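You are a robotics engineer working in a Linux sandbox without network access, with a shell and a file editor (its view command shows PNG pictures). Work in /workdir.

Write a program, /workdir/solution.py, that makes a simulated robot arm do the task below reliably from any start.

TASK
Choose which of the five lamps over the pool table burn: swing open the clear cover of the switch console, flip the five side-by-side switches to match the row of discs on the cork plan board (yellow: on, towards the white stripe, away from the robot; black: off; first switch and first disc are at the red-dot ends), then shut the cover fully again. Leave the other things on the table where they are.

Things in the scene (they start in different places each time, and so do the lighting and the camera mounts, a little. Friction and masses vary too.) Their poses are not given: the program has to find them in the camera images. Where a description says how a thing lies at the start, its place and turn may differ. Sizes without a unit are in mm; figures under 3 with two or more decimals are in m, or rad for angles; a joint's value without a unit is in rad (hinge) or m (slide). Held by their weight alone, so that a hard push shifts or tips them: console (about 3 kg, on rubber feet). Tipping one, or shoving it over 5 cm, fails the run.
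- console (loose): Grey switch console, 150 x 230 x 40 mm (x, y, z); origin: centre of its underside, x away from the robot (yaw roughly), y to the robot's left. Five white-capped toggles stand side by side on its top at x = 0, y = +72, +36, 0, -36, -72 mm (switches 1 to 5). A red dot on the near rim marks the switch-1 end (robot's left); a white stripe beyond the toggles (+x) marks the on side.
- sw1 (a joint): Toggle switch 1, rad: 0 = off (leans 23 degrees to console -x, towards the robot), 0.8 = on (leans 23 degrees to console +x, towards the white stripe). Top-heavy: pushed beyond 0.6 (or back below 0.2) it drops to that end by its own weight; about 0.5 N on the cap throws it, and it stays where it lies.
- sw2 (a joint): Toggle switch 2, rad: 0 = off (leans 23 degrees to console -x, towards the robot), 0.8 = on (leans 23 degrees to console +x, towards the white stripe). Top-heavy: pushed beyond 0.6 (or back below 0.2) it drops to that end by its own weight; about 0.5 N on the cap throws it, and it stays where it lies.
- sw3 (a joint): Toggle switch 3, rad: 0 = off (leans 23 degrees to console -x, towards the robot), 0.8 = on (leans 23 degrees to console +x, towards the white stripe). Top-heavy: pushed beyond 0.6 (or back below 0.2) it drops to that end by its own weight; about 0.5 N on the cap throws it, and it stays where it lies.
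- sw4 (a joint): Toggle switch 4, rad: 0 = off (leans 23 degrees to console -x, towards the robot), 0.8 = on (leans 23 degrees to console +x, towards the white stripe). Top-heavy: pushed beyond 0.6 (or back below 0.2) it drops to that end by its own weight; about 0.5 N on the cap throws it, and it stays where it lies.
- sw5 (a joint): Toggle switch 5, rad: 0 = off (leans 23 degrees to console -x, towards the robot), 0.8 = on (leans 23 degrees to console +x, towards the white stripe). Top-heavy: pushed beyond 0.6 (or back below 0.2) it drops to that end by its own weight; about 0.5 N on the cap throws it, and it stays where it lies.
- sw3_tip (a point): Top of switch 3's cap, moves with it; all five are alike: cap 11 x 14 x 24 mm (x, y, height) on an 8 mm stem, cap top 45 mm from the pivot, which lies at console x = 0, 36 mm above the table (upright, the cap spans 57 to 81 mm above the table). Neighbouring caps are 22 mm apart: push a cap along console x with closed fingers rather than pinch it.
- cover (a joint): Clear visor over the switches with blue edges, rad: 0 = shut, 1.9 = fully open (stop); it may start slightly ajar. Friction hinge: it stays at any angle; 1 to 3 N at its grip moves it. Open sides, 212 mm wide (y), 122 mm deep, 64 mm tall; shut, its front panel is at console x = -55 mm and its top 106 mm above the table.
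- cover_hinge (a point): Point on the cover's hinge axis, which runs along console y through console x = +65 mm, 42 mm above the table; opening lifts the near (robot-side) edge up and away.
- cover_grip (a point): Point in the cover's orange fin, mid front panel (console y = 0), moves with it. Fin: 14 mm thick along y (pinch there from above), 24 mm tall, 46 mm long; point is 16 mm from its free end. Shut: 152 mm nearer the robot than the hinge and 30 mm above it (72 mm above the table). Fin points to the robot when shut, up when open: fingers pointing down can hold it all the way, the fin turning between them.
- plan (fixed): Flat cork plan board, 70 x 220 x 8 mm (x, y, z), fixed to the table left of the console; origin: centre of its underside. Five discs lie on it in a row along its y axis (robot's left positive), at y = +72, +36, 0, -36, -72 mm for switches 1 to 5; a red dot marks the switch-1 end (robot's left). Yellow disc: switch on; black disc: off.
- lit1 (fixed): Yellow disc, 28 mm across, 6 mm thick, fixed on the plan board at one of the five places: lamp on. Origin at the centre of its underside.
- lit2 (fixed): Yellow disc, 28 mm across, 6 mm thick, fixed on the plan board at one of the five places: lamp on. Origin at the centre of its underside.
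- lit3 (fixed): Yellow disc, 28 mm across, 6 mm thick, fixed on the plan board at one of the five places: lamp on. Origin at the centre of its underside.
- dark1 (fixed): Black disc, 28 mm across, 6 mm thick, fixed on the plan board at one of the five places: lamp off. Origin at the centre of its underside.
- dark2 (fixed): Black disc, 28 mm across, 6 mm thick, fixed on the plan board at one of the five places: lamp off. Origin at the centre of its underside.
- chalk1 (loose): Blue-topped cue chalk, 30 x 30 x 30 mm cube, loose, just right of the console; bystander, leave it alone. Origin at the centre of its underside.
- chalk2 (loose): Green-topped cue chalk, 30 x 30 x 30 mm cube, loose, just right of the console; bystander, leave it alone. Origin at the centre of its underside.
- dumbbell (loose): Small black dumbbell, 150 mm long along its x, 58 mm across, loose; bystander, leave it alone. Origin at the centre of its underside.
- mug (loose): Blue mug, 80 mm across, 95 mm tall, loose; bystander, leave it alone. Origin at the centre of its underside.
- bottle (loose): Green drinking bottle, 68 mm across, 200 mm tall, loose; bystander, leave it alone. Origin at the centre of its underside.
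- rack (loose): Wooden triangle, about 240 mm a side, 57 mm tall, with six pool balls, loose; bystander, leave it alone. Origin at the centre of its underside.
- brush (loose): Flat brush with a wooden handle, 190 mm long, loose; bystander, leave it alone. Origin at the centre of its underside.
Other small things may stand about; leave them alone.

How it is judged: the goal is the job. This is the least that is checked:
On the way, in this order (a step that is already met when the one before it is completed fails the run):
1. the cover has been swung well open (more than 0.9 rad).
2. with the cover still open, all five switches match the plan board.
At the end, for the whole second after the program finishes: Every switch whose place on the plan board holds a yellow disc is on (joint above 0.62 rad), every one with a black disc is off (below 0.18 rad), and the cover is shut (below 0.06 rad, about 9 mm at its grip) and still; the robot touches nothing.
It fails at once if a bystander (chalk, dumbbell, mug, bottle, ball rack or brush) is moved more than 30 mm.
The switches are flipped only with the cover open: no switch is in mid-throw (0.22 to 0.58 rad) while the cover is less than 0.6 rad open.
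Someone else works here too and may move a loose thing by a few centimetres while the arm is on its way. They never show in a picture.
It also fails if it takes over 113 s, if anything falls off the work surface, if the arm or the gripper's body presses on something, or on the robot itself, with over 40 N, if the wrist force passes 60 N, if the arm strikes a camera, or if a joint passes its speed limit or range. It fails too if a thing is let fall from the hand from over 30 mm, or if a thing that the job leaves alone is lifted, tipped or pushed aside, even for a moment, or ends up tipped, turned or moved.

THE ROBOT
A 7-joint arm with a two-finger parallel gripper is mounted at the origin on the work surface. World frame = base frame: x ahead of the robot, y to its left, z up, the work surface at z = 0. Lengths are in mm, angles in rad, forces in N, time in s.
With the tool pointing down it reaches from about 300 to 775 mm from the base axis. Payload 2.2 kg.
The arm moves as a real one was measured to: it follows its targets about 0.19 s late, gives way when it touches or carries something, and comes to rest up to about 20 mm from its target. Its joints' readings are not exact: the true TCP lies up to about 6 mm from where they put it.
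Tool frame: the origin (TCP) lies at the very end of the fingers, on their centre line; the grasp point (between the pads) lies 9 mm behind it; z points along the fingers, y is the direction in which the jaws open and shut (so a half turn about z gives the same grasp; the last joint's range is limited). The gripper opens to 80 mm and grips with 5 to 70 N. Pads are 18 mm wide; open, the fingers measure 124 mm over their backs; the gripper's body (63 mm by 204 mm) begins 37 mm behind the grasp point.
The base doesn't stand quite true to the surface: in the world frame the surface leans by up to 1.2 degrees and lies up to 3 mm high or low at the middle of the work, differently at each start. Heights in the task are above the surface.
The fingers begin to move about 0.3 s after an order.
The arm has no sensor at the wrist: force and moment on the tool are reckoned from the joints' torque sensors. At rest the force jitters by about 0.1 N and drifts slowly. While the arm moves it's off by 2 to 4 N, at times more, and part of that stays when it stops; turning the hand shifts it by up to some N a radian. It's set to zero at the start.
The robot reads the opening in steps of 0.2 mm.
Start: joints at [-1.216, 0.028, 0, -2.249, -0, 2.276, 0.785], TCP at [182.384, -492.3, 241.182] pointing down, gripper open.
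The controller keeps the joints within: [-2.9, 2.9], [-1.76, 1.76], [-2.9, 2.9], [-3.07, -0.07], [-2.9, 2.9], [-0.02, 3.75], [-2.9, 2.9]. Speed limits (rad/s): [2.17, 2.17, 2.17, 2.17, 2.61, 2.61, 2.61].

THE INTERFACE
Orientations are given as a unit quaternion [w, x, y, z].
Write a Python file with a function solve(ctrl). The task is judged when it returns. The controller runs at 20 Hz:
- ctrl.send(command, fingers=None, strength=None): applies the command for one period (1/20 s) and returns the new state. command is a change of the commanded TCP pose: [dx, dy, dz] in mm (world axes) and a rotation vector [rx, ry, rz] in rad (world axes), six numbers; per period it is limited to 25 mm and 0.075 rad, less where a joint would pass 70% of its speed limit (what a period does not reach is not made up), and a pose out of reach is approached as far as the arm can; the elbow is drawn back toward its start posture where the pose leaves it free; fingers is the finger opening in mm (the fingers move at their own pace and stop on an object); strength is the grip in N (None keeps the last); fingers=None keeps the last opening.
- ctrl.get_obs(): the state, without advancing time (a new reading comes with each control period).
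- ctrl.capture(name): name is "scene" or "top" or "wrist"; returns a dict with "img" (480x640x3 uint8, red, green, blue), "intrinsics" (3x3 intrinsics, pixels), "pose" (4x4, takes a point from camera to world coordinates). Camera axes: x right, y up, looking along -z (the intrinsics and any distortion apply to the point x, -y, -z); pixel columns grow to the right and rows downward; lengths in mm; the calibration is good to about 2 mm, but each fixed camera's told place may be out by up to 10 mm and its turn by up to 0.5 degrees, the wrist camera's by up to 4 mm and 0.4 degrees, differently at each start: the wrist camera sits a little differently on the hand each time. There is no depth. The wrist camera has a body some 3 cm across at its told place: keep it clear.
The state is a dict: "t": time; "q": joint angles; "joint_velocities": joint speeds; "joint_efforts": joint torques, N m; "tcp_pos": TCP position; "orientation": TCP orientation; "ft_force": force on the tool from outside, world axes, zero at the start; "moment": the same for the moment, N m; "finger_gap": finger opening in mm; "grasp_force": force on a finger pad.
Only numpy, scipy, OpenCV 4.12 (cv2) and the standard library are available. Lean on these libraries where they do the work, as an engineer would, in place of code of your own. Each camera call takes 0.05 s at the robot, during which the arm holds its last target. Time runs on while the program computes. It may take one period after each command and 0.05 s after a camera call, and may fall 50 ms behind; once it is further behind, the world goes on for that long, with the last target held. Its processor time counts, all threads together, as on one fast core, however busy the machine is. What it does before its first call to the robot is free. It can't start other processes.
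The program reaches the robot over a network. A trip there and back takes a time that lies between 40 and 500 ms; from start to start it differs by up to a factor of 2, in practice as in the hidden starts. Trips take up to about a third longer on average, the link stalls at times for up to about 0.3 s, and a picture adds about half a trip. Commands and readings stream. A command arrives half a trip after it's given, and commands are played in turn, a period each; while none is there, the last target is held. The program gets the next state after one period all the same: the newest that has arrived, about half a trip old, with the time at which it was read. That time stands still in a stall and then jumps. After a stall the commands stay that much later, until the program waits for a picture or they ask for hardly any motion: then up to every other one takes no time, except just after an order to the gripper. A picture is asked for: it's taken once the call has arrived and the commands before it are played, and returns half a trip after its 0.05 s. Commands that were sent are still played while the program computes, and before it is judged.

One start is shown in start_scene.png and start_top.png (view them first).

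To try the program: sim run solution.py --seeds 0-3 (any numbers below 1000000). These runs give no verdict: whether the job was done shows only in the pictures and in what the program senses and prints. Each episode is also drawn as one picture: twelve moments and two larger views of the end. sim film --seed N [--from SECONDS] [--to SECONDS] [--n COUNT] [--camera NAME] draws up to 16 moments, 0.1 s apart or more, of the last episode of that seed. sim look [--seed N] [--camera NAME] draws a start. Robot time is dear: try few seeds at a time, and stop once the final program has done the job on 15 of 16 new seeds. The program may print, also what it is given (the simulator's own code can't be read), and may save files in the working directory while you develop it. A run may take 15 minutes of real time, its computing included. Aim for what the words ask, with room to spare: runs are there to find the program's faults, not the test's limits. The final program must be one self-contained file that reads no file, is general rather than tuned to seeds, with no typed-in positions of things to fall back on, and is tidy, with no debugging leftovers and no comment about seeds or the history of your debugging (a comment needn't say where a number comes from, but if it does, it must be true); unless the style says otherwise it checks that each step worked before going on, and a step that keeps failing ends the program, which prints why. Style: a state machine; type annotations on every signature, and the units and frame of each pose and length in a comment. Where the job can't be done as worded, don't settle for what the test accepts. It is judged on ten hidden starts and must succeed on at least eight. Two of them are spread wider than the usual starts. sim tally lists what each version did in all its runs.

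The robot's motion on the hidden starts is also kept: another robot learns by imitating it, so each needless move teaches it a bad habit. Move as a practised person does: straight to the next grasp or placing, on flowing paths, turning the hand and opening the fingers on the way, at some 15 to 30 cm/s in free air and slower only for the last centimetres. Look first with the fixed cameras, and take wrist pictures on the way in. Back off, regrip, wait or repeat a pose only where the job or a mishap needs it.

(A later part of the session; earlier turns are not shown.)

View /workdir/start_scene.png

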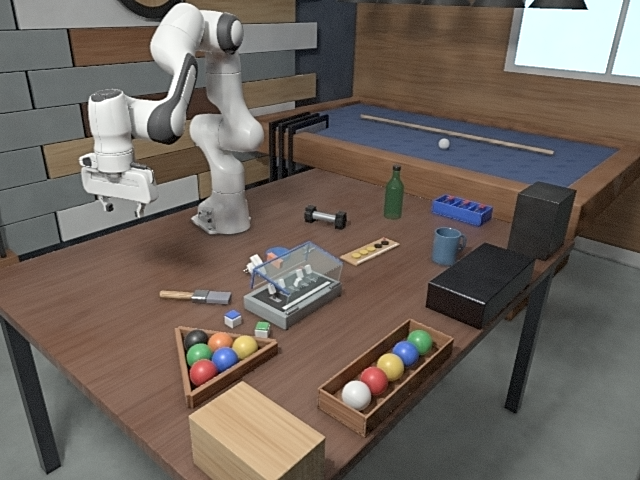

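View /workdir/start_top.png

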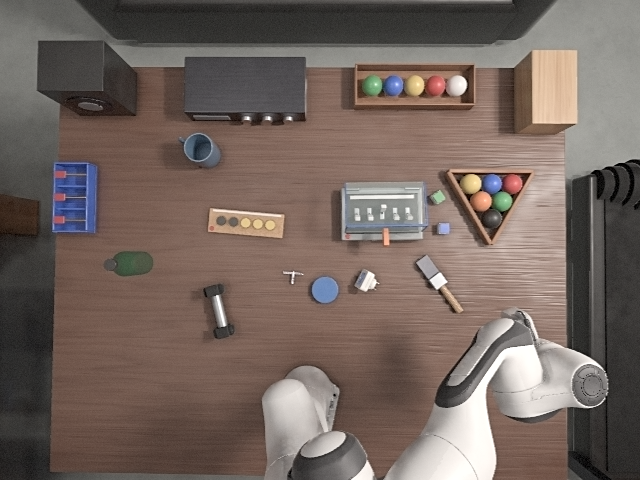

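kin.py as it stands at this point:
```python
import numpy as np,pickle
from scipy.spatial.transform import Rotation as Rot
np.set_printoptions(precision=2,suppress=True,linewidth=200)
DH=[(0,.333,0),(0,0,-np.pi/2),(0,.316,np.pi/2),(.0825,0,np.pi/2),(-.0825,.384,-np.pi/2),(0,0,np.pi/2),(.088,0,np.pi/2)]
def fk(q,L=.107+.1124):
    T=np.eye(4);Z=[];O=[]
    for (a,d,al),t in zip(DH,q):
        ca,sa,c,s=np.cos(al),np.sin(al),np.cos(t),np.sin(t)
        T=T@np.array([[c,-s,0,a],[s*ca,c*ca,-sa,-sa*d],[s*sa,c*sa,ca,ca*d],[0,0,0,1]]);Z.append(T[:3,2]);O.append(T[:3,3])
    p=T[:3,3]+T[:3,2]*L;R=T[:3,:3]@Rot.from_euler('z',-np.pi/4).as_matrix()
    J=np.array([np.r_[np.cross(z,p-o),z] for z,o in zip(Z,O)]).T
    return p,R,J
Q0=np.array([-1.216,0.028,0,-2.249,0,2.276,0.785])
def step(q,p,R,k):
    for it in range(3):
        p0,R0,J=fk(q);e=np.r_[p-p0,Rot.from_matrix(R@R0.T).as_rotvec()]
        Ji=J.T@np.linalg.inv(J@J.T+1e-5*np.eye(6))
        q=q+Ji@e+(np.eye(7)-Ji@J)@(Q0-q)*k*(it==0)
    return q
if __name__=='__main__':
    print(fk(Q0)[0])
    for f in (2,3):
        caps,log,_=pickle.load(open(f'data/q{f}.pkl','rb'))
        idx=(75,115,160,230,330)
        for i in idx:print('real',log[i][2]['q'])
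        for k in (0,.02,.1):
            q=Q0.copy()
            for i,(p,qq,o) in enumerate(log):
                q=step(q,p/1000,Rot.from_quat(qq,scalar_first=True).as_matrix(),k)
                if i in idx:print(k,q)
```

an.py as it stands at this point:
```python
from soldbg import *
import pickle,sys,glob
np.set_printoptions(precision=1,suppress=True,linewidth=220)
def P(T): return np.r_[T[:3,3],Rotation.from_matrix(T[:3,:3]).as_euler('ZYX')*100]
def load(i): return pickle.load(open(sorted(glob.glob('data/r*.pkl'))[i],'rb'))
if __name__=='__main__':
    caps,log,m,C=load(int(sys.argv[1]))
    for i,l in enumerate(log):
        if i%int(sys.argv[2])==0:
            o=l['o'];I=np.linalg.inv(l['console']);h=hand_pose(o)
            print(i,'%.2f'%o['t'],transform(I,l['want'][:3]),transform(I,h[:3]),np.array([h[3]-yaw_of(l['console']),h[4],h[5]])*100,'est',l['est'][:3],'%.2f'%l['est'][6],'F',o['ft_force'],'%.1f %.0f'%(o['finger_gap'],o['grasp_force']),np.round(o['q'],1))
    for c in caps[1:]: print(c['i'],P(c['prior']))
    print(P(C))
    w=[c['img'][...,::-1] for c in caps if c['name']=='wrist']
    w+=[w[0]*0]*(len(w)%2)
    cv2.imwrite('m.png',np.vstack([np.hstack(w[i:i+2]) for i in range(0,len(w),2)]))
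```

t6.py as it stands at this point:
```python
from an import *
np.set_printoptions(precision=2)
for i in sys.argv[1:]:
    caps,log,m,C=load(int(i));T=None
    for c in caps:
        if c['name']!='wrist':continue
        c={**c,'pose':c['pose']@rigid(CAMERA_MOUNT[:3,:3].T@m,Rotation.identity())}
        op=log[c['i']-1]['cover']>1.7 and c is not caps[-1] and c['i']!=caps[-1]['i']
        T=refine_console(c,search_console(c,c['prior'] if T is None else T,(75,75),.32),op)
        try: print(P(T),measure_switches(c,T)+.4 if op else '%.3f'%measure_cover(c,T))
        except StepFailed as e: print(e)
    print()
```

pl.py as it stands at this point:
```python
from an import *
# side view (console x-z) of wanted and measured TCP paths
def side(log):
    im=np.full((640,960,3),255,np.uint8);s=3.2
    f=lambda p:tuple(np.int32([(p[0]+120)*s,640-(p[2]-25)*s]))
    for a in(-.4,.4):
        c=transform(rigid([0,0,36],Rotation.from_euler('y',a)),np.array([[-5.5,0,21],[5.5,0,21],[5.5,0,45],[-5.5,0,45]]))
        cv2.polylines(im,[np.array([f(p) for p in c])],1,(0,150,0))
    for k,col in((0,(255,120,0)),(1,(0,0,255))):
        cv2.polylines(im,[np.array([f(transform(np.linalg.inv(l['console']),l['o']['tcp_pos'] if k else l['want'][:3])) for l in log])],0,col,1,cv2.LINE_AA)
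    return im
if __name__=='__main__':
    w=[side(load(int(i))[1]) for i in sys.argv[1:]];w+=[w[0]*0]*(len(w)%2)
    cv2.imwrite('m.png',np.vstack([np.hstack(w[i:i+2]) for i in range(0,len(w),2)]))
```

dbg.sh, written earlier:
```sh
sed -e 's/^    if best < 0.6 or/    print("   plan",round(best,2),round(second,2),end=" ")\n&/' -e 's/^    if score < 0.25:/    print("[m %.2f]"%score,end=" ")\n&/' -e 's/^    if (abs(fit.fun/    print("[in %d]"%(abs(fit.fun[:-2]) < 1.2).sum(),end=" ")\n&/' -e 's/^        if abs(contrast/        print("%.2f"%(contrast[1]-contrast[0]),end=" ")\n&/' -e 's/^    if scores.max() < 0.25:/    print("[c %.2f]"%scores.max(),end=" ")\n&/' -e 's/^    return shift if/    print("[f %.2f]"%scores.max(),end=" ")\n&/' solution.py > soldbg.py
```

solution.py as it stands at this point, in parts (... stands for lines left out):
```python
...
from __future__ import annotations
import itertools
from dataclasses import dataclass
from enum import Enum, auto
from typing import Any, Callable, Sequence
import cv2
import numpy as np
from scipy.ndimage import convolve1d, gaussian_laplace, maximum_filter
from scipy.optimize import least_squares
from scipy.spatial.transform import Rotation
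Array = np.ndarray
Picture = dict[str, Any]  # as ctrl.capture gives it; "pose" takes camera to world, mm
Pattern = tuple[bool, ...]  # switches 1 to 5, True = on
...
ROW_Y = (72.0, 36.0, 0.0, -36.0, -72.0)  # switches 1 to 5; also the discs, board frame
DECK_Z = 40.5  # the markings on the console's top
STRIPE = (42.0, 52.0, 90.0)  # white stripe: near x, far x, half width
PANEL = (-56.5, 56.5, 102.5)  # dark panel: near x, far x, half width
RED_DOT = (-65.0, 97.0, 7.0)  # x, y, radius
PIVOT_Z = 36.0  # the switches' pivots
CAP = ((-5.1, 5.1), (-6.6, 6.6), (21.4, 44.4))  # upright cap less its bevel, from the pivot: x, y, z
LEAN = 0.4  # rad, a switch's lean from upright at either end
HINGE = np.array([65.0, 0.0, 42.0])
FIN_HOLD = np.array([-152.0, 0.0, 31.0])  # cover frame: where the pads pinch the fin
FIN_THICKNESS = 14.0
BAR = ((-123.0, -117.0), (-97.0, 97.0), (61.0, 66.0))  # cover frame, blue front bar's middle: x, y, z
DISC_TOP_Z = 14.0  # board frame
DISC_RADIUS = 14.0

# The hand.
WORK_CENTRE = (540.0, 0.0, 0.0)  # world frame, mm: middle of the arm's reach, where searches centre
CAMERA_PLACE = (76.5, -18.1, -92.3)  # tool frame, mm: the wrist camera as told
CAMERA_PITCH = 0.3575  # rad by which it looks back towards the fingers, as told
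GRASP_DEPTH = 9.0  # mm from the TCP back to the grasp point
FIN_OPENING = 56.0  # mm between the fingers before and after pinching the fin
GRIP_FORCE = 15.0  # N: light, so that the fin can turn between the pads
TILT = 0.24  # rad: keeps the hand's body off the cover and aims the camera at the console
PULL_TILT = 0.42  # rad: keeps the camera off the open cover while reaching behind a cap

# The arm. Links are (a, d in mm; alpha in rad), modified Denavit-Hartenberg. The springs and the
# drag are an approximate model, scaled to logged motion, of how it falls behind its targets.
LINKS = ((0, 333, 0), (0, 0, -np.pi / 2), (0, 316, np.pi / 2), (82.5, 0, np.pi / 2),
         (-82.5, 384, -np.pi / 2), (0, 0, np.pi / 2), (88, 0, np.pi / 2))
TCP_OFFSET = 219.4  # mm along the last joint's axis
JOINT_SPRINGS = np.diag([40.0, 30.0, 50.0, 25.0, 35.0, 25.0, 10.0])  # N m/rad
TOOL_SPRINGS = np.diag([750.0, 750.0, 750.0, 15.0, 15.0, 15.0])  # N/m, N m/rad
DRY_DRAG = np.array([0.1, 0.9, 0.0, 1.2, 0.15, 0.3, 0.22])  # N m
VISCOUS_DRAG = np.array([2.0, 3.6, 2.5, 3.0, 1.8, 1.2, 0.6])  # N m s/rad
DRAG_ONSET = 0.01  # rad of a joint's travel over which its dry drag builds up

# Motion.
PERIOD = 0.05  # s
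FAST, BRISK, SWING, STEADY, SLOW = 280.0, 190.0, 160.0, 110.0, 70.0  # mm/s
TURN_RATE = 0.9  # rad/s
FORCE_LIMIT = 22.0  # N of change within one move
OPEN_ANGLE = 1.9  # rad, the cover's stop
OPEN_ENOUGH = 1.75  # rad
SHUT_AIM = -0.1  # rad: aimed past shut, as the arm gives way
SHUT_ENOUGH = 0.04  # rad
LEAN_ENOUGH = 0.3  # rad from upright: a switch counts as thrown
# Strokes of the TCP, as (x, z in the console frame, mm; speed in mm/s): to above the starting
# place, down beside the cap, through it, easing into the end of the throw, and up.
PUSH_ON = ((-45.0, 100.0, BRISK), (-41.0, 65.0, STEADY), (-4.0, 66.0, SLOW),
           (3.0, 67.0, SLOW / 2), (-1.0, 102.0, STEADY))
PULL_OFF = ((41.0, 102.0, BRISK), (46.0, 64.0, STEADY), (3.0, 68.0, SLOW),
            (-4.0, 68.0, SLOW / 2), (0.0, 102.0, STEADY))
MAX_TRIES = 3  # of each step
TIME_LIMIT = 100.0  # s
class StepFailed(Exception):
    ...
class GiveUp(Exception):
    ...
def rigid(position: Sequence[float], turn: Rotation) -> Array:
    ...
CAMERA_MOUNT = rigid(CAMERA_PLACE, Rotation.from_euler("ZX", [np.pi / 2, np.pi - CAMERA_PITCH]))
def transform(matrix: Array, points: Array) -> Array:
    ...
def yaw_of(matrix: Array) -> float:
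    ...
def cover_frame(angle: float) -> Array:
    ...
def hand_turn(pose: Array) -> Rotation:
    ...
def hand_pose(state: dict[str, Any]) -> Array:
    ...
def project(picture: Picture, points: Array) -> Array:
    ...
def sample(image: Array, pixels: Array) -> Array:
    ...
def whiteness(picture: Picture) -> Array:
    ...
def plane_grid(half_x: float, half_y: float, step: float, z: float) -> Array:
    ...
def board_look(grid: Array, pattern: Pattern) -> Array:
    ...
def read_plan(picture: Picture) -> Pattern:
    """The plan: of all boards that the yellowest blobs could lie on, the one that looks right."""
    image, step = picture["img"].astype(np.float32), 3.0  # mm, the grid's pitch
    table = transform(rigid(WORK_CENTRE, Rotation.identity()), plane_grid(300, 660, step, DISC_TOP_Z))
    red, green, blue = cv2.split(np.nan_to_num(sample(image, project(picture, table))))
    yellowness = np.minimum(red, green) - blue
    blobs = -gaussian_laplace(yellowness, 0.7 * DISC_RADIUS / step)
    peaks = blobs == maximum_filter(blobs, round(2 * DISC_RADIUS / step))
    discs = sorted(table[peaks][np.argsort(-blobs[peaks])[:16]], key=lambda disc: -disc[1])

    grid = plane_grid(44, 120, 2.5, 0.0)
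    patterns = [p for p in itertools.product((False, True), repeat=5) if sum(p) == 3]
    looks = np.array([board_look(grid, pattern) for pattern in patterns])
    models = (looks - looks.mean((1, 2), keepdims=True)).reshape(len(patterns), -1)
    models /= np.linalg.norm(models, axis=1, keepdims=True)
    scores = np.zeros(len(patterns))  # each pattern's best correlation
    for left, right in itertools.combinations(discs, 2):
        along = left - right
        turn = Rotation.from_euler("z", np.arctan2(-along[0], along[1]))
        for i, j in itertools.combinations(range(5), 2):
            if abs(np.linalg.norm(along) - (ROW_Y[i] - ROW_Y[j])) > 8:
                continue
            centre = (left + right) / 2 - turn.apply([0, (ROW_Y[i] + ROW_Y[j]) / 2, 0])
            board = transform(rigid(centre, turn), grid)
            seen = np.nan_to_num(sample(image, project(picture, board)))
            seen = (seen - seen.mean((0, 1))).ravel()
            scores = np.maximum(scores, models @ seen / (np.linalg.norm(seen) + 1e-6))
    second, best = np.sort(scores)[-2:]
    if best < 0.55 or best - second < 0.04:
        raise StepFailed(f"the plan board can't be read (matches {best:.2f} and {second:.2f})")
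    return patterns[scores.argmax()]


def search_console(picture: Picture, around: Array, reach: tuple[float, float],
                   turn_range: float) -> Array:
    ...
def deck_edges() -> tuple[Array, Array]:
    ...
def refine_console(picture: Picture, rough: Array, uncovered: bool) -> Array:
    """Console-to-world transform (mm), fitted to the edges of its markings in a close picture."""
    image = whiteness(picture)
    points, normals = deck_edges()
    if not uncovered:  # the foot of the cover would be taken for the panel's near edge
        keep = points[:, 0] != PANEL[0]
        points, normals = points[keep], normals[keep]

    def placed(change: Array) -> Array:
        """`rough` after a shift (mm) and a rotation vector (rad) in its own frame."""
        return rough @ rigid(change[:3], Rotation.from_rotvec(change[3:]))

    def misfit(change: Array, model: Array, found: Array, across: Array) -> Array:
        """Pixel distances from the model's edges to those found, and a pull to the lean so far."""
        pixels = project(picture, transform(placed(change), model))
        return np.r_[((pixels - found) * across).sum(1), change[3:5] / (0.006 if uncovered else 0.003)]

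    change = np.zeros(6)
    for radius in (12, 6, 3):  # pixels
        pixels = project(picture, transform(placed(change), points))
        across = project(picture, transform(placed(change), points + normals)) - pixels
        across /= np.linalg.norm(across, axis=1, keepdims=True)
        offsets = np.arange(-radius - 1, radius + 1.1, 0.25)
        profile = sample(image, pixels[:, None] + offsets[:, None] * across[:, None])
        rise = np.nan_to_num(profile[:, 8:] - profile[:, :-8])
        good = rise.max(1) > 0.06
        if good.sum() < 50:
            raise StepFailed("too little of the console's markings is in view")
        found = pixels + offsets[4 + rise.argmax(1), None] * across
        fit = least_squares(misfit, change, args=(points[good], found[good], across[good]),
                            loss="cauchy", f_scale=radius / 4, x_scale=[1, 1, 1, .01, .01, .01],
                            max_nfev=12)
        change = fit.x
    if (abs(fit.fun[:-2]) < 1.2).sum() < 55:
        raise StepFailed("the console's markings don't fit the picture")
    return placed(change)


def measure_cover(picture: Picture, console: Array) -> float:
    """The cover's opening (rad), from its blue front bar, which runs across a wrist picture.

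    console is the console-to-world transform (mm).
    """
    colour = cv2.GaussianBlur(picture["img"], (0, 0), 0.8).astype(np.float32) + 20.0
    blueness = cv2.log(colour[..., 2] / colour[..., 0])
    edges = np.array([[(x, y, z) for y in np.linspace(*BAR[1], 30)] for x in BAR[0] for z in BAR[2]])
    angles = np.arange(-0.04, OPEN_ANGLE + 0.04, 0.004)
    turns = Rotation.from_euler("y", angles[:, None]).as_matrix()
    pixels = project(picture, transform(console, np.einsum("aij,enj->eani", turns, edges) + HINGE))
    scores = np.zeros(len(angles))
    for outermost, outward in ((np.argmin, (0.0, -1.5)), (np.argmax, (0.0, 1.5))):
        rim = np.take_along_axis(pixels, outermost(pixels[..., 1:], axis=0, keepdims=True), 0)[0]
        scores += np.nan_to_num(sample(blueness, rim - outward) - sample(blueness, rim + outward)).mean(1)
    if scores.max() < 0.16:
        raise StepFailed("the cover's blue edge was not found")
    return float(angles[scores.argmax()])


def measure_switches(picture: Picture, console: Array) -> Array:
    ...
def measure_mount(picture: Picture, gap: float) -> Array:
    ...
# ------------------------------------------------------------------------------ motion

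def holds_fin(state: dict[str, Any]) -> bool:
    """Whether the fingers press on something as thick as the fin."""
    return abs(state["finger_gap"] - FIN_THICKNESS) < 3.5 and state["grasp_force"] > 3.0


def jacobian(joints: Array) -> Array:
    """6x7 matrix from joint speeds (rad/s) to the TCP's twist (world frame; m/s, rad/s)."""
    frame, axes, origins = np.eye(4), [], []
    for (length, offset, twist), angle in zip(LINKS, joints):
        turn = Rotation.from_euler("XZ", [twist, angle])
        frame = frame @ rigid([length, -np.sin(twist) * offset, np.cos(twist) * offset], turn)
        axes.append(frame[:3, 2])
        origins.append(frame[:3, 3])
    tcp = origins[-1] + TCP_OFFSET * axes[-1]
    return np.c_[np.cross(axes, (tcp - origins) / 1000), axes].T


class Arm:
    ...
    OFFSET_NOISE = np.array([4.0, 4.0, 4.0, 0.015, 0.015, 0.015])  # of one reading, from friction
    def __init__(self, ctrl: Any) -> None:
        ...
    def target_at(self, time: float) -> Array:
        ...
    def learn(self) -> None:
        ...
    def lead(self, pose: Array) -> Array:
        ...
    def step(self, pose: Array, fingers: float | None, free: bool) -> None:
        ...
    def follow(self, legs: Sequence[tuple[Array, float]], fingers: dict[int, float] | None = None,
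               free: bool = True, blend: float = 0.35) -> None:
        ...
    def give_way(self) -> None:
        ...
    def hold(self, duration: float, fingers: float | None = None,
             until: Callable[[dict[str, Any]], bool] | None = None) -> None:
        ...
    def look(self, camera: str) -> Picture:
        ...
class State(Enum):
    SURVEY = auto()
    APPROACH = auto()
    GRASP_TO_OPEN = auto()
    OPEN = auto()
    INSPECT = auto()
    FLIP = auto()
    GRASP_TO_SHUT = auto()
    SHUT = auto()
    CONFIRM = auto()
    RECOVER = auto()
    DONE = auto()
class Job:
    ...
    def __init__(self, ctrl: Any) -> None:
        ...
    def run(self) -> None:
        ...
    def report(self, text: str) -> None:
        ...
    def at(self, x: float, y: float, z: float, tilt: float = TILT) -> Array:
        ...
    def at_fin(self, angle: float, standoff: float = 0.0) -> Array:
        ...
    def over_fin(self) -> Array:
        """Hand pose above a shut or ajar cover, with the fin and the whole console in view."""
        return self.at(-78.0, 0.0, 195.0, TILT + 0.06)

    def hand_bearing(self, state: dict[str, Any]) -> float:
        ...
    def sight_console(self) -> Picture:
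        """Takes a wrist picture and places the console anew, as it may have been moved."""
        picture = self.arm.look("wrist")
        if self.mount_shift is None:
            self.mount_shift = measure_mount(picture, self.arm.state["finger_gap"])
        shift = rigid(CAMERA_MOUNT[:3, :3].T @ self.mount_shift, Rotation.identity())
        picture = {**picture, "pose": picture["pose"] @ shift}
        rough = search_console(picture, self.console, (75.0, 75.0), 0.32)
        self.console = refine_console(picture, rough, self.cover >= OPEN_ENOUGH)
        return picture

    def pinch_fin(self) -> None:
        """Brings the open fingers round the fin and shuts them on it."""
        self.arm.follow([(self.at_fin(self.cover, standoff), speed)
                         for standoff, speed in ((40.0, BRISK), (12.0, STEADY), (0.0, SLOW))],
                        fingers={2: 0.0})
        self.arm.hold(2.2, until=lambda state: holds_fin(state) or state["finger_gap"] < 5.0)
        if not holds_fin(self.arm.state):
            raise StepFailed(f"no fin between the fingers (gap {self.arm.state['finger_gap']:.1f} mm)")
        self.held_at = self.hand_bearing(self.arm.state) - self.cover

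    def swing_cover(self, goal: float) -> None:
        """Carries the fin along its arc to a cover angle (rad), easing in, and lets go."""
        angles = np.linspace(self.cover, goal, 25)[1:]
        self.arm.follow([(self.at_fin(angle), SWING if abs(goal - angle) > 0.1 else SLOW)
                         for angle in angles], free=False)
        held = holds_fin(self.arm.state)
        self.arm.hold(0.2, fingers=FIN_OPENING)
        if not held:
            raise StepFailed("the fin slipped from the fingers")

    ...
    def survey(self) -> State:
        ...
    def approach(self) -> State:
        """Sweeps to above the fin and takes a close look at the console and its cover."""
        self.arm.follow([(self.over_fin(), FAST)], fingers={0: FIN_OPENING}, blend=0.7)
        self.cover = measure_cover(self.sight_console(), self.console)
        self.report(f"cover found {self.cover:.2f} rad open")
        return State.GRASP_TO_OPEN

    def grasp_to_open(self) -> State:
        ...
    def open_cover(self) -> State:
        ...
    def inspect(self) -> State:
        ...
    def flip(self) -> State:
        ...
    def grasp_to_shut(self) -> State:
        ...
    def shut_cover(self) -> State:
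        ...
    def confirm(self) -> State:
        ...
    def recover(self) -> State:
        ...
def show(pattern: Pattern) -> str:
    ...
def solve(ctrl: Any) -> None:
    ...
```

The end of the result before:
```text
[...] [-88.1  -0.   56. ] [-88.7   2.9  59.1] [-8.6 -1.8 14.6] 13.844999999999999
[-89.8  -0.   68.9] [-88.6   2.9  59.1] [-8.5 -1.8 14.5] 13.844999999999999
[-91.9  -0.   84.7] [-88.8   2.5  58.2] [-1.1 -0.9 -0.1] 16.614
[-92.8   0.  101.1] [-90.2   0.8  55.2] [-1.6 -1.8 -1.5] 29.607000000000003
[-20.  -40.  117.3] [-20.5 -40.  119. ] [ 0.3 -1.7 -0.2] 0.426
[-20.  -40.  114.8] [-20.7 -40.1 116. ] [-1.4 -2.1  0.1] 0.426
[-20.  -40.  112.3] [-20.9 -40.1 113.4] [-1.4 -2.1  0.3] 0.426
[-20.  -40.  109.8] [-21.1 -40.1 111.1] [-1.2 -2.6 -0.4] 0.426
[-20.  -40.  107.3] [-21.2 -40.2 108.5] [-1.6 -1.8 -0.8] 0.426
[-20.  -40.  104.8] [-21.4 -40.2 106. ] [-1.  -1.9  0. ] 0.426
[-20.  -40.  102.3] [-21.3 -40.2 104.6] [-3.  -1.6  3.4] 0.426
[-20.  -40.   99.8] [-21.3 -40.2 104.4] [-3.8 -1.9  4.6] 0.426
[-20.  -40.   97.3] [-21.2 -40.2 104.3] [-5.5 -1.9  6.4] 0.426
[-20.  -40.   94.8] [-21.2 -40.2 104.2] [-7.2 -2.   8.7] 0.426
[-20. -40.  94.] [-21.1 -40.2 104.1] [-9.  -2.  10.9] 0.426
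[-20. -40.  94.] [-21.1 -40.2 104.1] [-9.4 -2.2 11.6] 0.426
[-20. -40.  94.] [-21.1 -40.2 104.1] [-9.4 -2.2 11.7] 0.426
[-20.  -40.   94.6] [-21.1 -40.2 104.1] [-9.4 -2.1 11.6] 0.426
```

```bash
cd /workdir; python3 - <<'E'
s=open('solution.py').read()
def rep(a,b):
    global s
    assert a in s,a
    s=s.replace(a,b)
rep("SHUT_AIM = -0.1 ","SHUT_AIM = -0.055 ")
rep("FORCE_LIMIT = 22.0  # N of change within one move","FORCE_LIMIT = 26.0  # N on the hand at which a move is broken off")
rep("GRASP_DEPTH = 9.0","CAMERA_TRIM = (0.0, 0.0, 3.5)  # tool frame, mm: makes seen heights agree with touched ones\nGRASP_DEPTH = 9.0")
rep("CAMERA_MOUNT[:3, :3].T @ self.mount_shift,","CAMERA_MOUNT[:3, :3].T @ (self.mount_shift + CAMERA_TRIM),")
rep('''        angles = np.linspace(self.cover, goal, 25)[1:]
        self.arm.follow([(self.at_fin(angle), SWING if abs(goal - angle) > 0.1 else SLOW)
                         for angle in angles], free=False)''','''        angles = np.linspace(self.cover, goal, 50)[1:]
        speeds = np.interp(abs(goal - angles), (0.04, 0.3), (SLOW / 2, SWING))
        self.arm.follow([(self.at_fin(angle), speed) for angle, speed in zip(angles, speeds)],
                        free=False)''')
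rep("self.at(-78.0, 0.0, 195.0, TILT + 0.06)","self.at(-60.0, 0.0, 205.0, TILT + 0.06)")
rep('''        self.arm.follow([(self.over_fin(), FAST)], fingers={0: FIN_OPENING}, blend=0.7)''','''        goal = self.over_fin()
        halfway = (self.arm.pose + goal) / 2
        halfway[:2] *= max(1.0, BASE_CLEARANCE / np.linalg.norm(halfway[:2]))
        self.arm.follow([(halfway, FAST), (goal, FAST)], fingers={0: FIN_OPENING}, blend=0.7)''')
rep("TURN_RATE =","BASE_CLEARANCE = 390.0  # mm from the base axis that the opening sweep keeps, halfway\nTURN_RATE =")
rep("    return float(angles[scores.argmax()])","    return float(np.clip(angles[scores.argmax()], 0.0, OPEN_ANGLE))")
rep("    discs = sorted(table[peaks][np.argsort(-blobs[peaks])[:16]], key=lambda disc: -disc[1])\n","    discs = table[peaks][np.argsort(-blobs[peaks])[:16]]  # world frame, mm\n    discs = discs[np.argsort(-discs[:, 1])]\n")
rep('''        self.arm.hold(2.2, until=lambda state: holds_fin(state) or state["finger_gap"] < 5.0)''','''        self.arm.hold(2.2, until=pinch_ended)''')
rep('''def jacobian(''','''def pinch_ended(state: dict[str, Any]) -> bool:
    """Whether the closing fingers have met the fin, or each other."""
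    return holds_fin(state) or state["finger_gap"] < 5.0


def jacobian(''')
rep('''The springs and the
# drag are an approximate model, scaled to logged motion, of how it falls behind its targets.''','''How it falls behind
# its targets is modelled by assumed springs and by drag roughly fitted to logged motion.''')
open('solution.py','w').write(s)
E
sh dbg.sh; sed -i 's/\.T@m,/.T@(m+CAMERA_TRIM),/' t6.py
cat > kin3.py <<'E'
# joint speeds for widely spread console poses, with an ideal arm
import solution as S, numpy as np
from kin import fk,step,Q0,Rot
np.set_printoptions(precision=2,suppress=True,linewidth=200)
class C:
    def __init__(s): s.q=Q0.copy();p,R,_=fk(s.q);s.p=p*1000;s.R=Rot.from_matrix(R);s.t=0;s.Q=[];s.err=0
    def get_obs(s): return dict(t=0,q=s.q,tcp_pos=s.p,orientation=s.R.as_quat(scalar_first=True),ft_force=np.zeros(3),finger_gap=14,grasp_force=10)
    def send(s,c,fingers=None,strength=None):
        s.p=s.p+c[:3];s.R=Rot.from_rotvec(c[3:])*s.R;s.q=step(s.q,s.p/1000,s.R.as_matrix(),.2);s.Q.append(s.q);s.err=max(s.err,np.linalg.norm(fk(s.q)[0]*1000-s.p));return s.get_obs()
for P in ((535,-48,-.27),(520,-170,.3),(520,130,-.3),(470,0,.3),(470,-200,.45),(470,180,-.45),(470,180,.45),(640,150,-.45),(650,-220,.3)):
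    c=C();j=S.Job(c);j.console=S.rigid([P[0],P[1],0],Rot.from_euler('z',P[2]));j.sight_console=lambda:None;S.measure_cover=lambda a,b:0.;j.report=lambda t:0
    j.plan=(1,1,0,0,1);j.wrong=[0,1,2,4];k=[]
    for f in (j.approach,j.pinch_fin,j.open_cover,j.flip,j.pinch_fin,j.shut_cover): f();k.append(len(c.Q))
    Q=np.array(c.Q);v=(abs(np.diff(Q,axis=0))*20/[2.17,2.17,2.17,2.17,2.61,2.61,2.61]).max(1)
    print(P,np.array([x.max() for x in np.split(v,k[:-1])]),'q4 %.2f q6 %.2f q7 %.2f %.2f err %.1f'%(Q[:,3].min(),Q[:,5].max(),Q[:,6].min(),Q[:,6].max(),c.err))
E
python3 kin3.py; cat solution.py wrap.py > dev.py; sim run dev.py --seeds 7-10
```

```text
seed 7: ran (23.11 s, 0.3 s of it while the program computed)
  peaks (forces smoothed over 0.04 s; joint_speed as a share of its limit): {'wrist_N': 7.83, 'joint_speed': 0.53}
  printed:
      0.3 s  plan off off on on on
      3.7 s  cover found 0.06 rad open
      9.6 s  cover opened to 1.90 rad
     10.0 s  switch angles 0.02 0.00 0.80 0.04 0.00
     15.0 s  switch angles 0.04 0.00 0.80 0.82 0.80
     21.6 s  cover seen at 0.008 rad
     21.6 s  done: the switches match the plan and the cover is shut
    mount [-1.4  1.4  1.2] delay 0.42970446305083876
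    data/r1799224350132538525.pkl
seed 8: ran (22.42 s, 0.24 s of it while the program computed)
  peaks (forces smoothed over 0.04 s; joint_speed as a share of its limit): {'wrist_N': 10.36, 'joint_speed': 0.47}
  printed:
      0.2 s  plan on on on off off
      3.4 s  cover found 0.04 rad open
      9.3 s  cover opened to 1.90 rad
      9.6 s  switch angles -0.02 0.00 0.80 0.00 0.00
     14.4 s  switch angles 0.80 0.82 0.80 0.00 0.00
     21.0 s  cover seen at 0.012 rad
     21.0 s  done: the switches match the plan and the cover is shut
    mount [0.2 1.4 0.6] delay 0.40144652667927067
    data/r1799224351436858778.pkl
seed 9: ran (25.42 s, 0.28 s of it while the program computed)
  peaks (forces smoothed over 0.04 s; joint_speed as a share of its limit): {'wrist_N': 11.2, 'joint_speed': 0.49}
  printed:
      0.2 s  plan on on off on off
      3.2 s  cover found 0.22 rad open
      8.8 s  cover opened to 1.90 rad
      9.2 s  switch angles -0.02 0.00 0.80 0.00 0.00
     17.4 s  switch angles 0.80 0.82 0.00 0.80 0.00
     24.0 s  cover seen at 0.008 rad
     24.0 s  done: the switches match the plan and the cover is shut
    mount [-0.4 -1.6  0.4] delay 0.45802081173117054
    data/r1799224355471627084.pkl
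seed 10: ran (25.52 s, 0.23 s of it while the program computed)
  peaks (forces smoothed over 0.04 s; joint_speed as a share of its limit): {'wrist_N': 8.51, 'joint_speed': 0.5}
  printed:
      0.2 s  plan on on off on off
      3.0 s  cover found 0.31 rad open
      8.7 s  cover opened to 1.90 rad
      9.2 s  switch angles -0.02 0.00 0.80 0.00 0.00
     17.5 s  switch angles 0.80 0.80 0.00 0.80 -0.02
     24.1 s  cover seen at 0.012 rad
     24.1 s  done: the switches match the plan and the cover is shut
    mount [ 1.8  2.4 -2.2] delay 0.4208268839344648
    data/r1799224353115511129.pkl
seed 7 drawn, picture: /workdir/pics/film_16_7.png
seed 8 drawn, picture: /workdir/pics/film_16_8.png
seed 9 drawn, picture: /workdir/pics/film_16_9.png
seed 10 drawn, picture: /workdir/pics/film_16_10.png
4 run
Traceback (most recent call last):
  File "/workdir/kin3.py", line 13, in <module>
    for f in (j.approach,j.pinch_fin,j.open_cover,j.flip,j.pinch_fin,j.shut_cover): f();k.append(len(c.Q))
                                                                                    ~^^
  File "/workdir/solution.py", line 659, in open_cover
    raise StepFailed(f"the cover only opened to {self.cover:.2f} rad")
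solution.StepFailed: the cover only opened to 0.76 rad
```

```bash
cd /workdir; wc -l solution.py; sed -i 's/^class C:/S.OPEN_ENOUGH=-9\nclass C:/' kin3.py; python3 kin3.py; python3 - <<'E'
from an import *
for i in (-4,-3,-2,-1):
    caps,log,m,C=load(i);print(P(caps[1]['prior']),P(caps[2]['prior']),P(C))
    k=[j for j,l in enumerate(log) if l['f']==56][-1]
    for l in log[k+2:k+14:3]: print('  ',transform(np.linalg.inv(l['console']),l['o']['tcp_pos']),l['o']['ft_force'],l['o']['finger_gap'])
    # wrist camera's distance from the open cover's foot, and the largest forces while flipping
    seg=log[caps[2]['i']:caps[3]['i']];d=[]
    for l in seg:
        h=hand_pose(l['o']);c=transform(np.linalg.inv(l['console']),h[:3]+hand_turn(h).apply(np.array(CAMERA_PLACE)+m+CAMERA_TRIM))
        d.append(np.linalg.norm((c-transform(cover_frame(1.9),np.array([-120.,0,0])))[[0,2]]))
    F=np.array([l['o']['ft_force'] for l in seg]);print('  cam clearance',round(min(d)-15,1),'F',abs(F-np.median(F,0)).max(0))
o=[cv2.imread(f'pics/film_16_{i}.png')[675:] for i in range(7,11)]
cv2.imwrite('m2.png',cv2.resize(np.vstack([np.hstack(o[:2]),np.hstack(o[2:])]),None,fx=.8,fy=.8,interpolation=cv2.INTER_AREA))
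E
sim film --seed 10 --from 12.5 --to 16 --n 12 --camera wrist
```

View /workdir/m2.png

```text
732 solution.py
(535, -48, -0.27) [0.28 0.68 0.59 0.75 0.4  1.04] q4 -2.78 q6 3.34 q7 0.76 1.71 err 0.0
(520, -170, 0.3) [0.3  0.49 0.41 0.4  0.33 1.06] q4 -2.64 q6 3.16 q7 -0.35 0.78 err 0.0
(520, 130, -0.3) [0.29 0.65 0.41 0.63 0.42 0.41] q4 -2.86 q6 2.99 q7 0.79 2.63 err 0.0
(470, 0, 0.3) [0.33 1.21 1.78 0.88 0.39 2.45] q4 -2.91 q6 3.43 q7 -0.34 1.08 err 0.0
(470, -200, 0.45) [0.33 0.53 0.72 0.79 0.3  0.76] q4 -2.71 q6 3.09 q7 -0.73 0.78 err 0.0
(470, 180, -0.45) [0.33 0.97 0.45 0.55 0.63 0.52] q4 -2.89 q6 2.97 q7 0.70 1.89 err 0.0
(470, 180, 0.45) [0.31 1.14 0.88 0.65 0.42 1.3 ] q4 -2.93 q6 3.41 q7 0.33 1.53 err 0.0
(640, 150, -0.45) [0.45 0.2  0.49 0.41 0.33 0.25] q4 -2.75 q6 2.89 q7 0.79 2.14 err 0.0
(650, -220, 0.3) [0.22 0.22 0.59 0.31 0.27 0.3 ] q4 -2.39 q6 2.92 q7 0.01 0.78 err 0.0
[582. -39.   0. -16.   0.   0.] [585.8 -39.2   4.3 -14.3  -1.8   0.1] [585.8 -38.9   4.2 -14.   -2.    0.6]
   [-84.9   4.5  63.7] [-0.8  3.5  1.6] 13.844999999999999
   [-85.3   4.5  61.6] [-3.7  3.5  8.1] 13.844999999999999
   [-85.3   4.5  61.6] [-3.7  3.6  7.8] 13.844999999999999
   [-85.5   4.3  61.4] [-1.3  0.8  1.4] 15.549
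  cam clearance 36.4 F [5.2 3.1 2.8]
[534. -48.   0.  16.   0.   0.] [536.  -43.6   2.   19.1  -0.   -0.1] [536.3 -43.7   1.9  18.9  -0.5  -1.6]
   [-85.2   3.2  62.6] [ 1.6  3.9 10.4] 13.844999999999999
   [-85.1   3.2  62.7] [1.2 4.1 7.9] 13.844999999999999
   [-85.1   3.2  62.7] [1.5 4.5 7.2] 13.844999999999999
   [-85.7   2.8  61.9] [3.2 2.2 1.2] 17.892000000000003
  cam clearance 35.8 F [2.5 2.4 2.9]
[ 513. -171.    0.  -20.    0.    0.] [ 523.4 -176.2    2.2  -19.5   -0.    -2.2] [ 523.2 -176.4    2.3  -18.7    0.    -0.4]
   [-85.4   3.5  62.2] [ 1.1 -0.4  2.2] 13.844999999999999
   [-85.6   3.5  61.1] [-1.6  1.   7.6] 13.844999999999999
   [-85.6   3.5  61.1] [-1.5  1.1  7.3] 13.844999999999999
   [-86.    3.3  60.6] [-0.3 -1.1  0.1] 16.614
  cam clearance 22.5 F [4.9 2.4 3.8]
[576. -84.   0.  16.   0.   0.] [573.4 -92.1   1.2  18.   -0.1  -4. ] [573.3 -91.8   1.8  18.3  -0.2  -2.8]
   [-85.2   2.8  63.5] [-9.4  4.7 14.7] 13.844999999999999
   [-85.2   2.9  63.7] [-2.7  3.3  4. ] 13.844999999999999
   [-85.2   2.9  63.7] [-2.6  3.1  3.8] 13.844999999999999
   [-85.3   2.9  63.7] [-1.1  1.9 -0.5] 14.697
  cam clearance 20.8 F [8.4 2.4 4.3]
picture: /workdir/pics/part_0_10.png
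```

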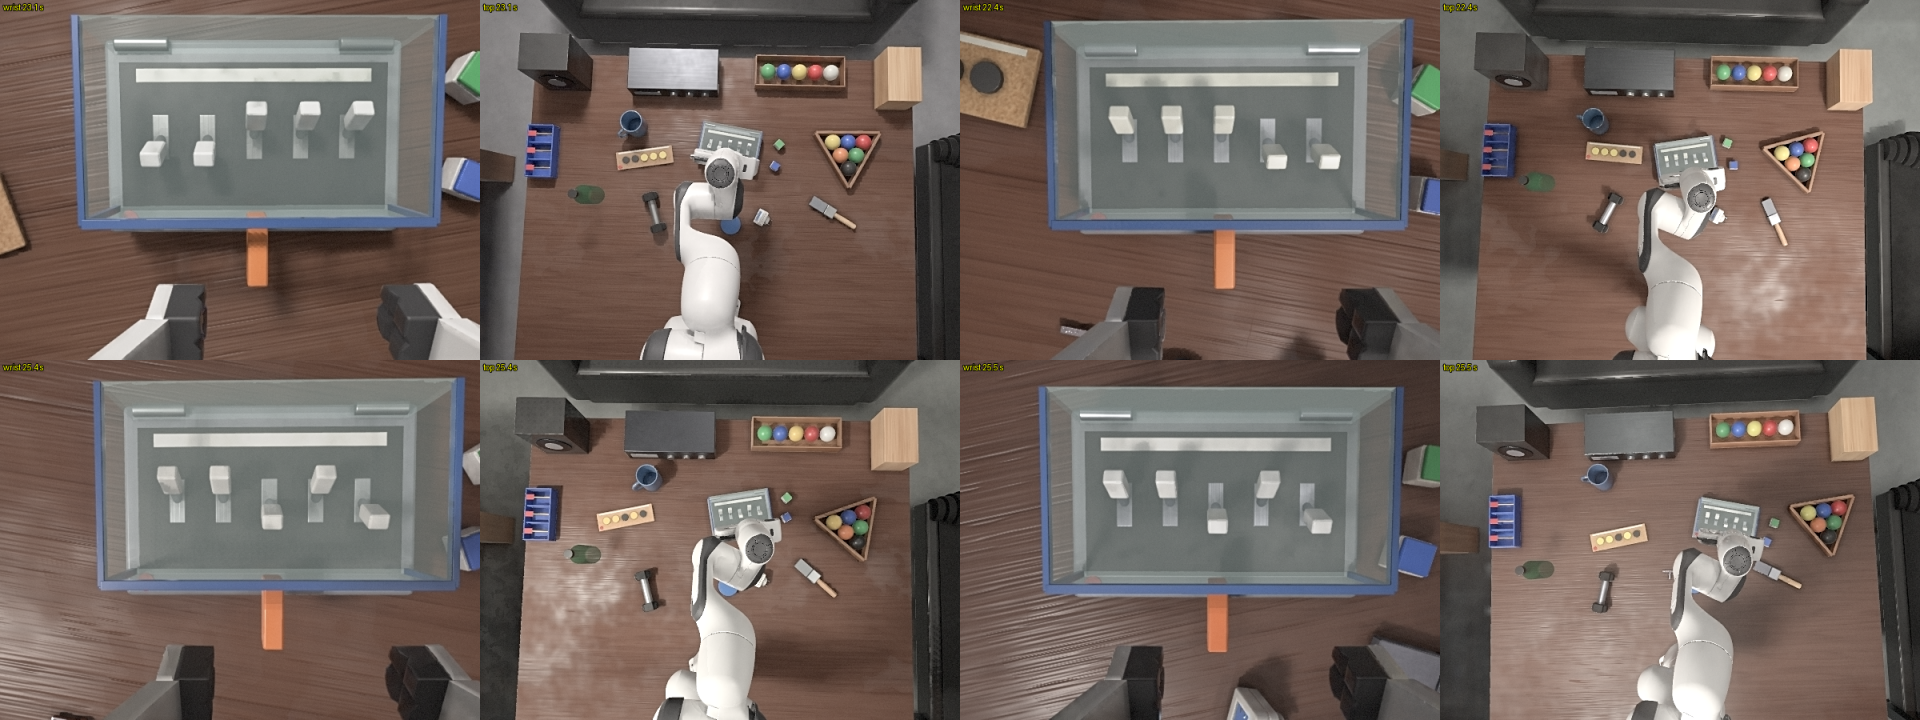

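```bash
cd /workdir; python3 - <<'E'
s=open('solution.py').read()
def rep(a,b):
    global s
    assert a in s,a
    s=s.replace(a,b)
rep("change[3:5] / (0.006 if uncovered else 0.003)]","change[3:5] / leeway]")
rep('''    if not uncovered:  # the foot of the cover would be taken for the panel's near edge
        keep = points[:, 0] != PANEL[0]
        points, normals = points[keep], normals[keep]
''','''    leeway = np.array([0.006, 0.006])  # rad of roll and pitch that weigh as much as one pixel
    if not uncovered:  # the cover's foot masks the panel's near edge, without which roll is vague
        keep = points[:, 0] != PANEL[0]
        points, normals, leeway[0] = points[keep], normals[keep], 0.0003
''')
open('solution.py','w').write(s)
E
sh dbg.sh; sed -i "s/op=log.*/op=log[c['i']-1]['cover']>1.7 or c is caps[2]/" t6.py; python3 t6.py -4 -3 -2 -1 | sed 's/[0-9.]*\/[-0-9.]* //g'
cat > inj.py <<'E'

def _shift(j,x,y): j.console=j.console@rigid([x,y,0],Rotation.identity())
def _once(name,x,y):
    f=getattr(Job,name);n=[0]
    def g(self):
        r=f(self);n[0]+=1
        if n[0]==1:_shift(self,x,y)
        return r
    setattr(Job,name,g)
E
(cat solution.py inj.py; echo "_once('survey',-50,25);_once('approach',0,32);_once('inspect',-13,0)"; cat wrap.py) > devA.py
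(cat solution.py inj.py; echo "_once('survey',45,-35);_once('approach',32,0);_once('inspect',10,0)"; cat wrap.py) > devB.py
(cat solution.py; cat <<'E'
def _dry(self):
    for P in ((480,110,.55),(480,110,-.35)):
        self.console=rigid([P[0],P[1],8],Rotation.from_euler('z',P[2]));self.cover=0.;self.plan=(1,1,0,0,1);self.wrong=[0,2,4];self.passes=0
        self.arm.follow([(self.over_fin(),FAST)],fingers={0:0.},blend=.7);self.arm.look('wrist')
        for f in (self.pinch_fin,self.open_cover,self.flip):
            try:f()
            except StepFailed:pass
        self.cover=1.9
        for f in (self.pinch_fin,self.shut_cover):
            try:f()
            except StepFailed:pass
        self.arm.follow([(self.over_fin(),BRISK)])
Job.run=_dry
E
cat wrap.py) > devC.py
sim run devA.py --seeds 11; sim run devB.py --seeds 12; sim run devC.py --seeds 9; python3 pl.py -1
```

View /workdir/m.png

```text
[m 0.49] [in 121] [c 0.53] [585.81 -39.19   4.3  -14.34  -1.79  -0.01] 0.060
[m 0.47] [in 127] [c 0.09] the cover's blue edge was not found
[m 0.51] [in 148] [585.8  -40.59   4.06 -14.03  -2.22   0.51] [0.04 0.04 0.82 0.82 0.8 ]
[m 0.51] [in 121] [c 0.54] [585.77 -38.88   4.24 -14.03  -1.9    0.51] 0.004

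[m 0.47] [in 122] [c 0.42] [536.03 -43.62   2.06  19.12  -0.11  -0.  ] 0.036
[m 0.57] [in 100] [c 0.06] the cover's blue edge was not found
[m 0.51] [in 140] [536.74 -43.84   1.95  18.78  -0.61  -1.34] [0.8  0.82 0.8  0.   0.  ]
[m 0.42] [in 122] [c 0.49] [536.31 -43.72   1.91  18.89  -0.48  -1.34] 0.012

[m 0.51] [in 121] [c 0.43] [ 523.29 -176.14    2.66  -18.92    0.03   -0.  ] 0.316
[m 0.49] [in 121] [c 0.04] the cover's blue edge was not found
[m 0.50] [in 136] [ 523.01 -177.42    1.84  -18.98   -0.02   -0.07] [ 0.8   0.8   0.    0.8  -0.02]
[m 0.38] [in 123] [c 0.48] [ 523.16 -176.43    2.3   -18.64   -0.01   -0.07] 0.012

[m 0.51] [in 122] [c 0.38] [573.17 -92.02   1.88  18.83  -0.01  -0.  ] 0.220
[m 0.54] [in 87] [c 0.04] the cover's blue edge was not found
[m 0.50] [in 148] [573.25 -92.3    1.22  18.47  -0.13  -2.45] [0.8  0.82 0.   0.8  0.  ]
[m 0.48] [in 121] [c 0.41] [573.27 -91.85   1.87  18.41  -0.07  -2.45] 0.008

seed 11: ran (33.88 s, 0.18 s of it while the program computed)
  peaks (forces smoothed over 0.04 s; joint_speed as a share of its limit): {'wrist_N': 6.87, 'joint_speed': 0.55}
  printed:
      0.2 s  plan off on on off on
      3.2 s  APPROACH failed: too little of the console's markings is in view
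      5.1 s  cover found 0.06 rad open
     11.4 s  cover opened to 1.90 rad
     11.8 s  INSPECT failed: the cap of switch 2 was not found
     13.3 s  RECOVER failed: the cover's blue edge was not found
     14.6 s  cover found 1.84 rad open
     14.9 s  switch angles -0.02 -0.02 0.80 -0.02 -0.02
     20.7 s  switch angles -0.02 0.56 0.82 0.02 0.56
     25.9 s  switch angles -0.04 0.80 0.80 0.02 0.82
     32.4 s  cover seen at 0.020 rad
     32.4 s  done: the switches match the plan and the cover is shut
    mount [ 2.2 -0.8 -1.2] delay 0.42534765544515163
    data/r1799224434201453006.pkl
seed 11 drawn, picture: /workdir/pics/film_17_11.png
1 run
seed 12: ran (28.66 s, 0.21 s of it while the program computed)
  peaks (forces smoothed over 0.04 s; joint_speed as a share of its limit): {'wrist_N': 22.03, 'joint_speed': 0.52}
  printed:
      0.2 s  plan on off on on off
      3.3 s  cover found 0.23 rad open
      4.9 s  GRASP_TO_OPEN failed: the hand met a force of 29 N
      7.3 s  cover found 0.17 rad open
     13.6 s  cover opened to 1.90 rad
     14.0 s  switch angles 0.00 0.00 0.80 0.04 0.04
     18.1 s  FLIP failed: the hand met a force of 29 N
     20.2 s  cover found 1.89 rad open
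     20.5 s  switch angles 0.82 0.00 0.82 0.84 0.04
     27.2 s  cover seen at 0.008 rad
     27.2 s  done: the switches match the plan and the cover is shut
    mount [-2.2  0.4  1.8] delay 0.3997341899929292
    data/r1799224460779264836.pkl
seed 12 drawn, picture: /workdir/pics/film_18_12.png
1 run
seed 9: ran (42.11 s)
  peaks (forces smoothed over 0.04 s; joint_speed as a share of its limit): {'wrist_N': 3.55, 'joint_speed': 0.67}
  printed:
    mount None delay 0.48068215262565145
    data/r1799224496005955322.pkl
seed 9 drawn, picture: /workdir/pics/film_19_9.png
1 run
```

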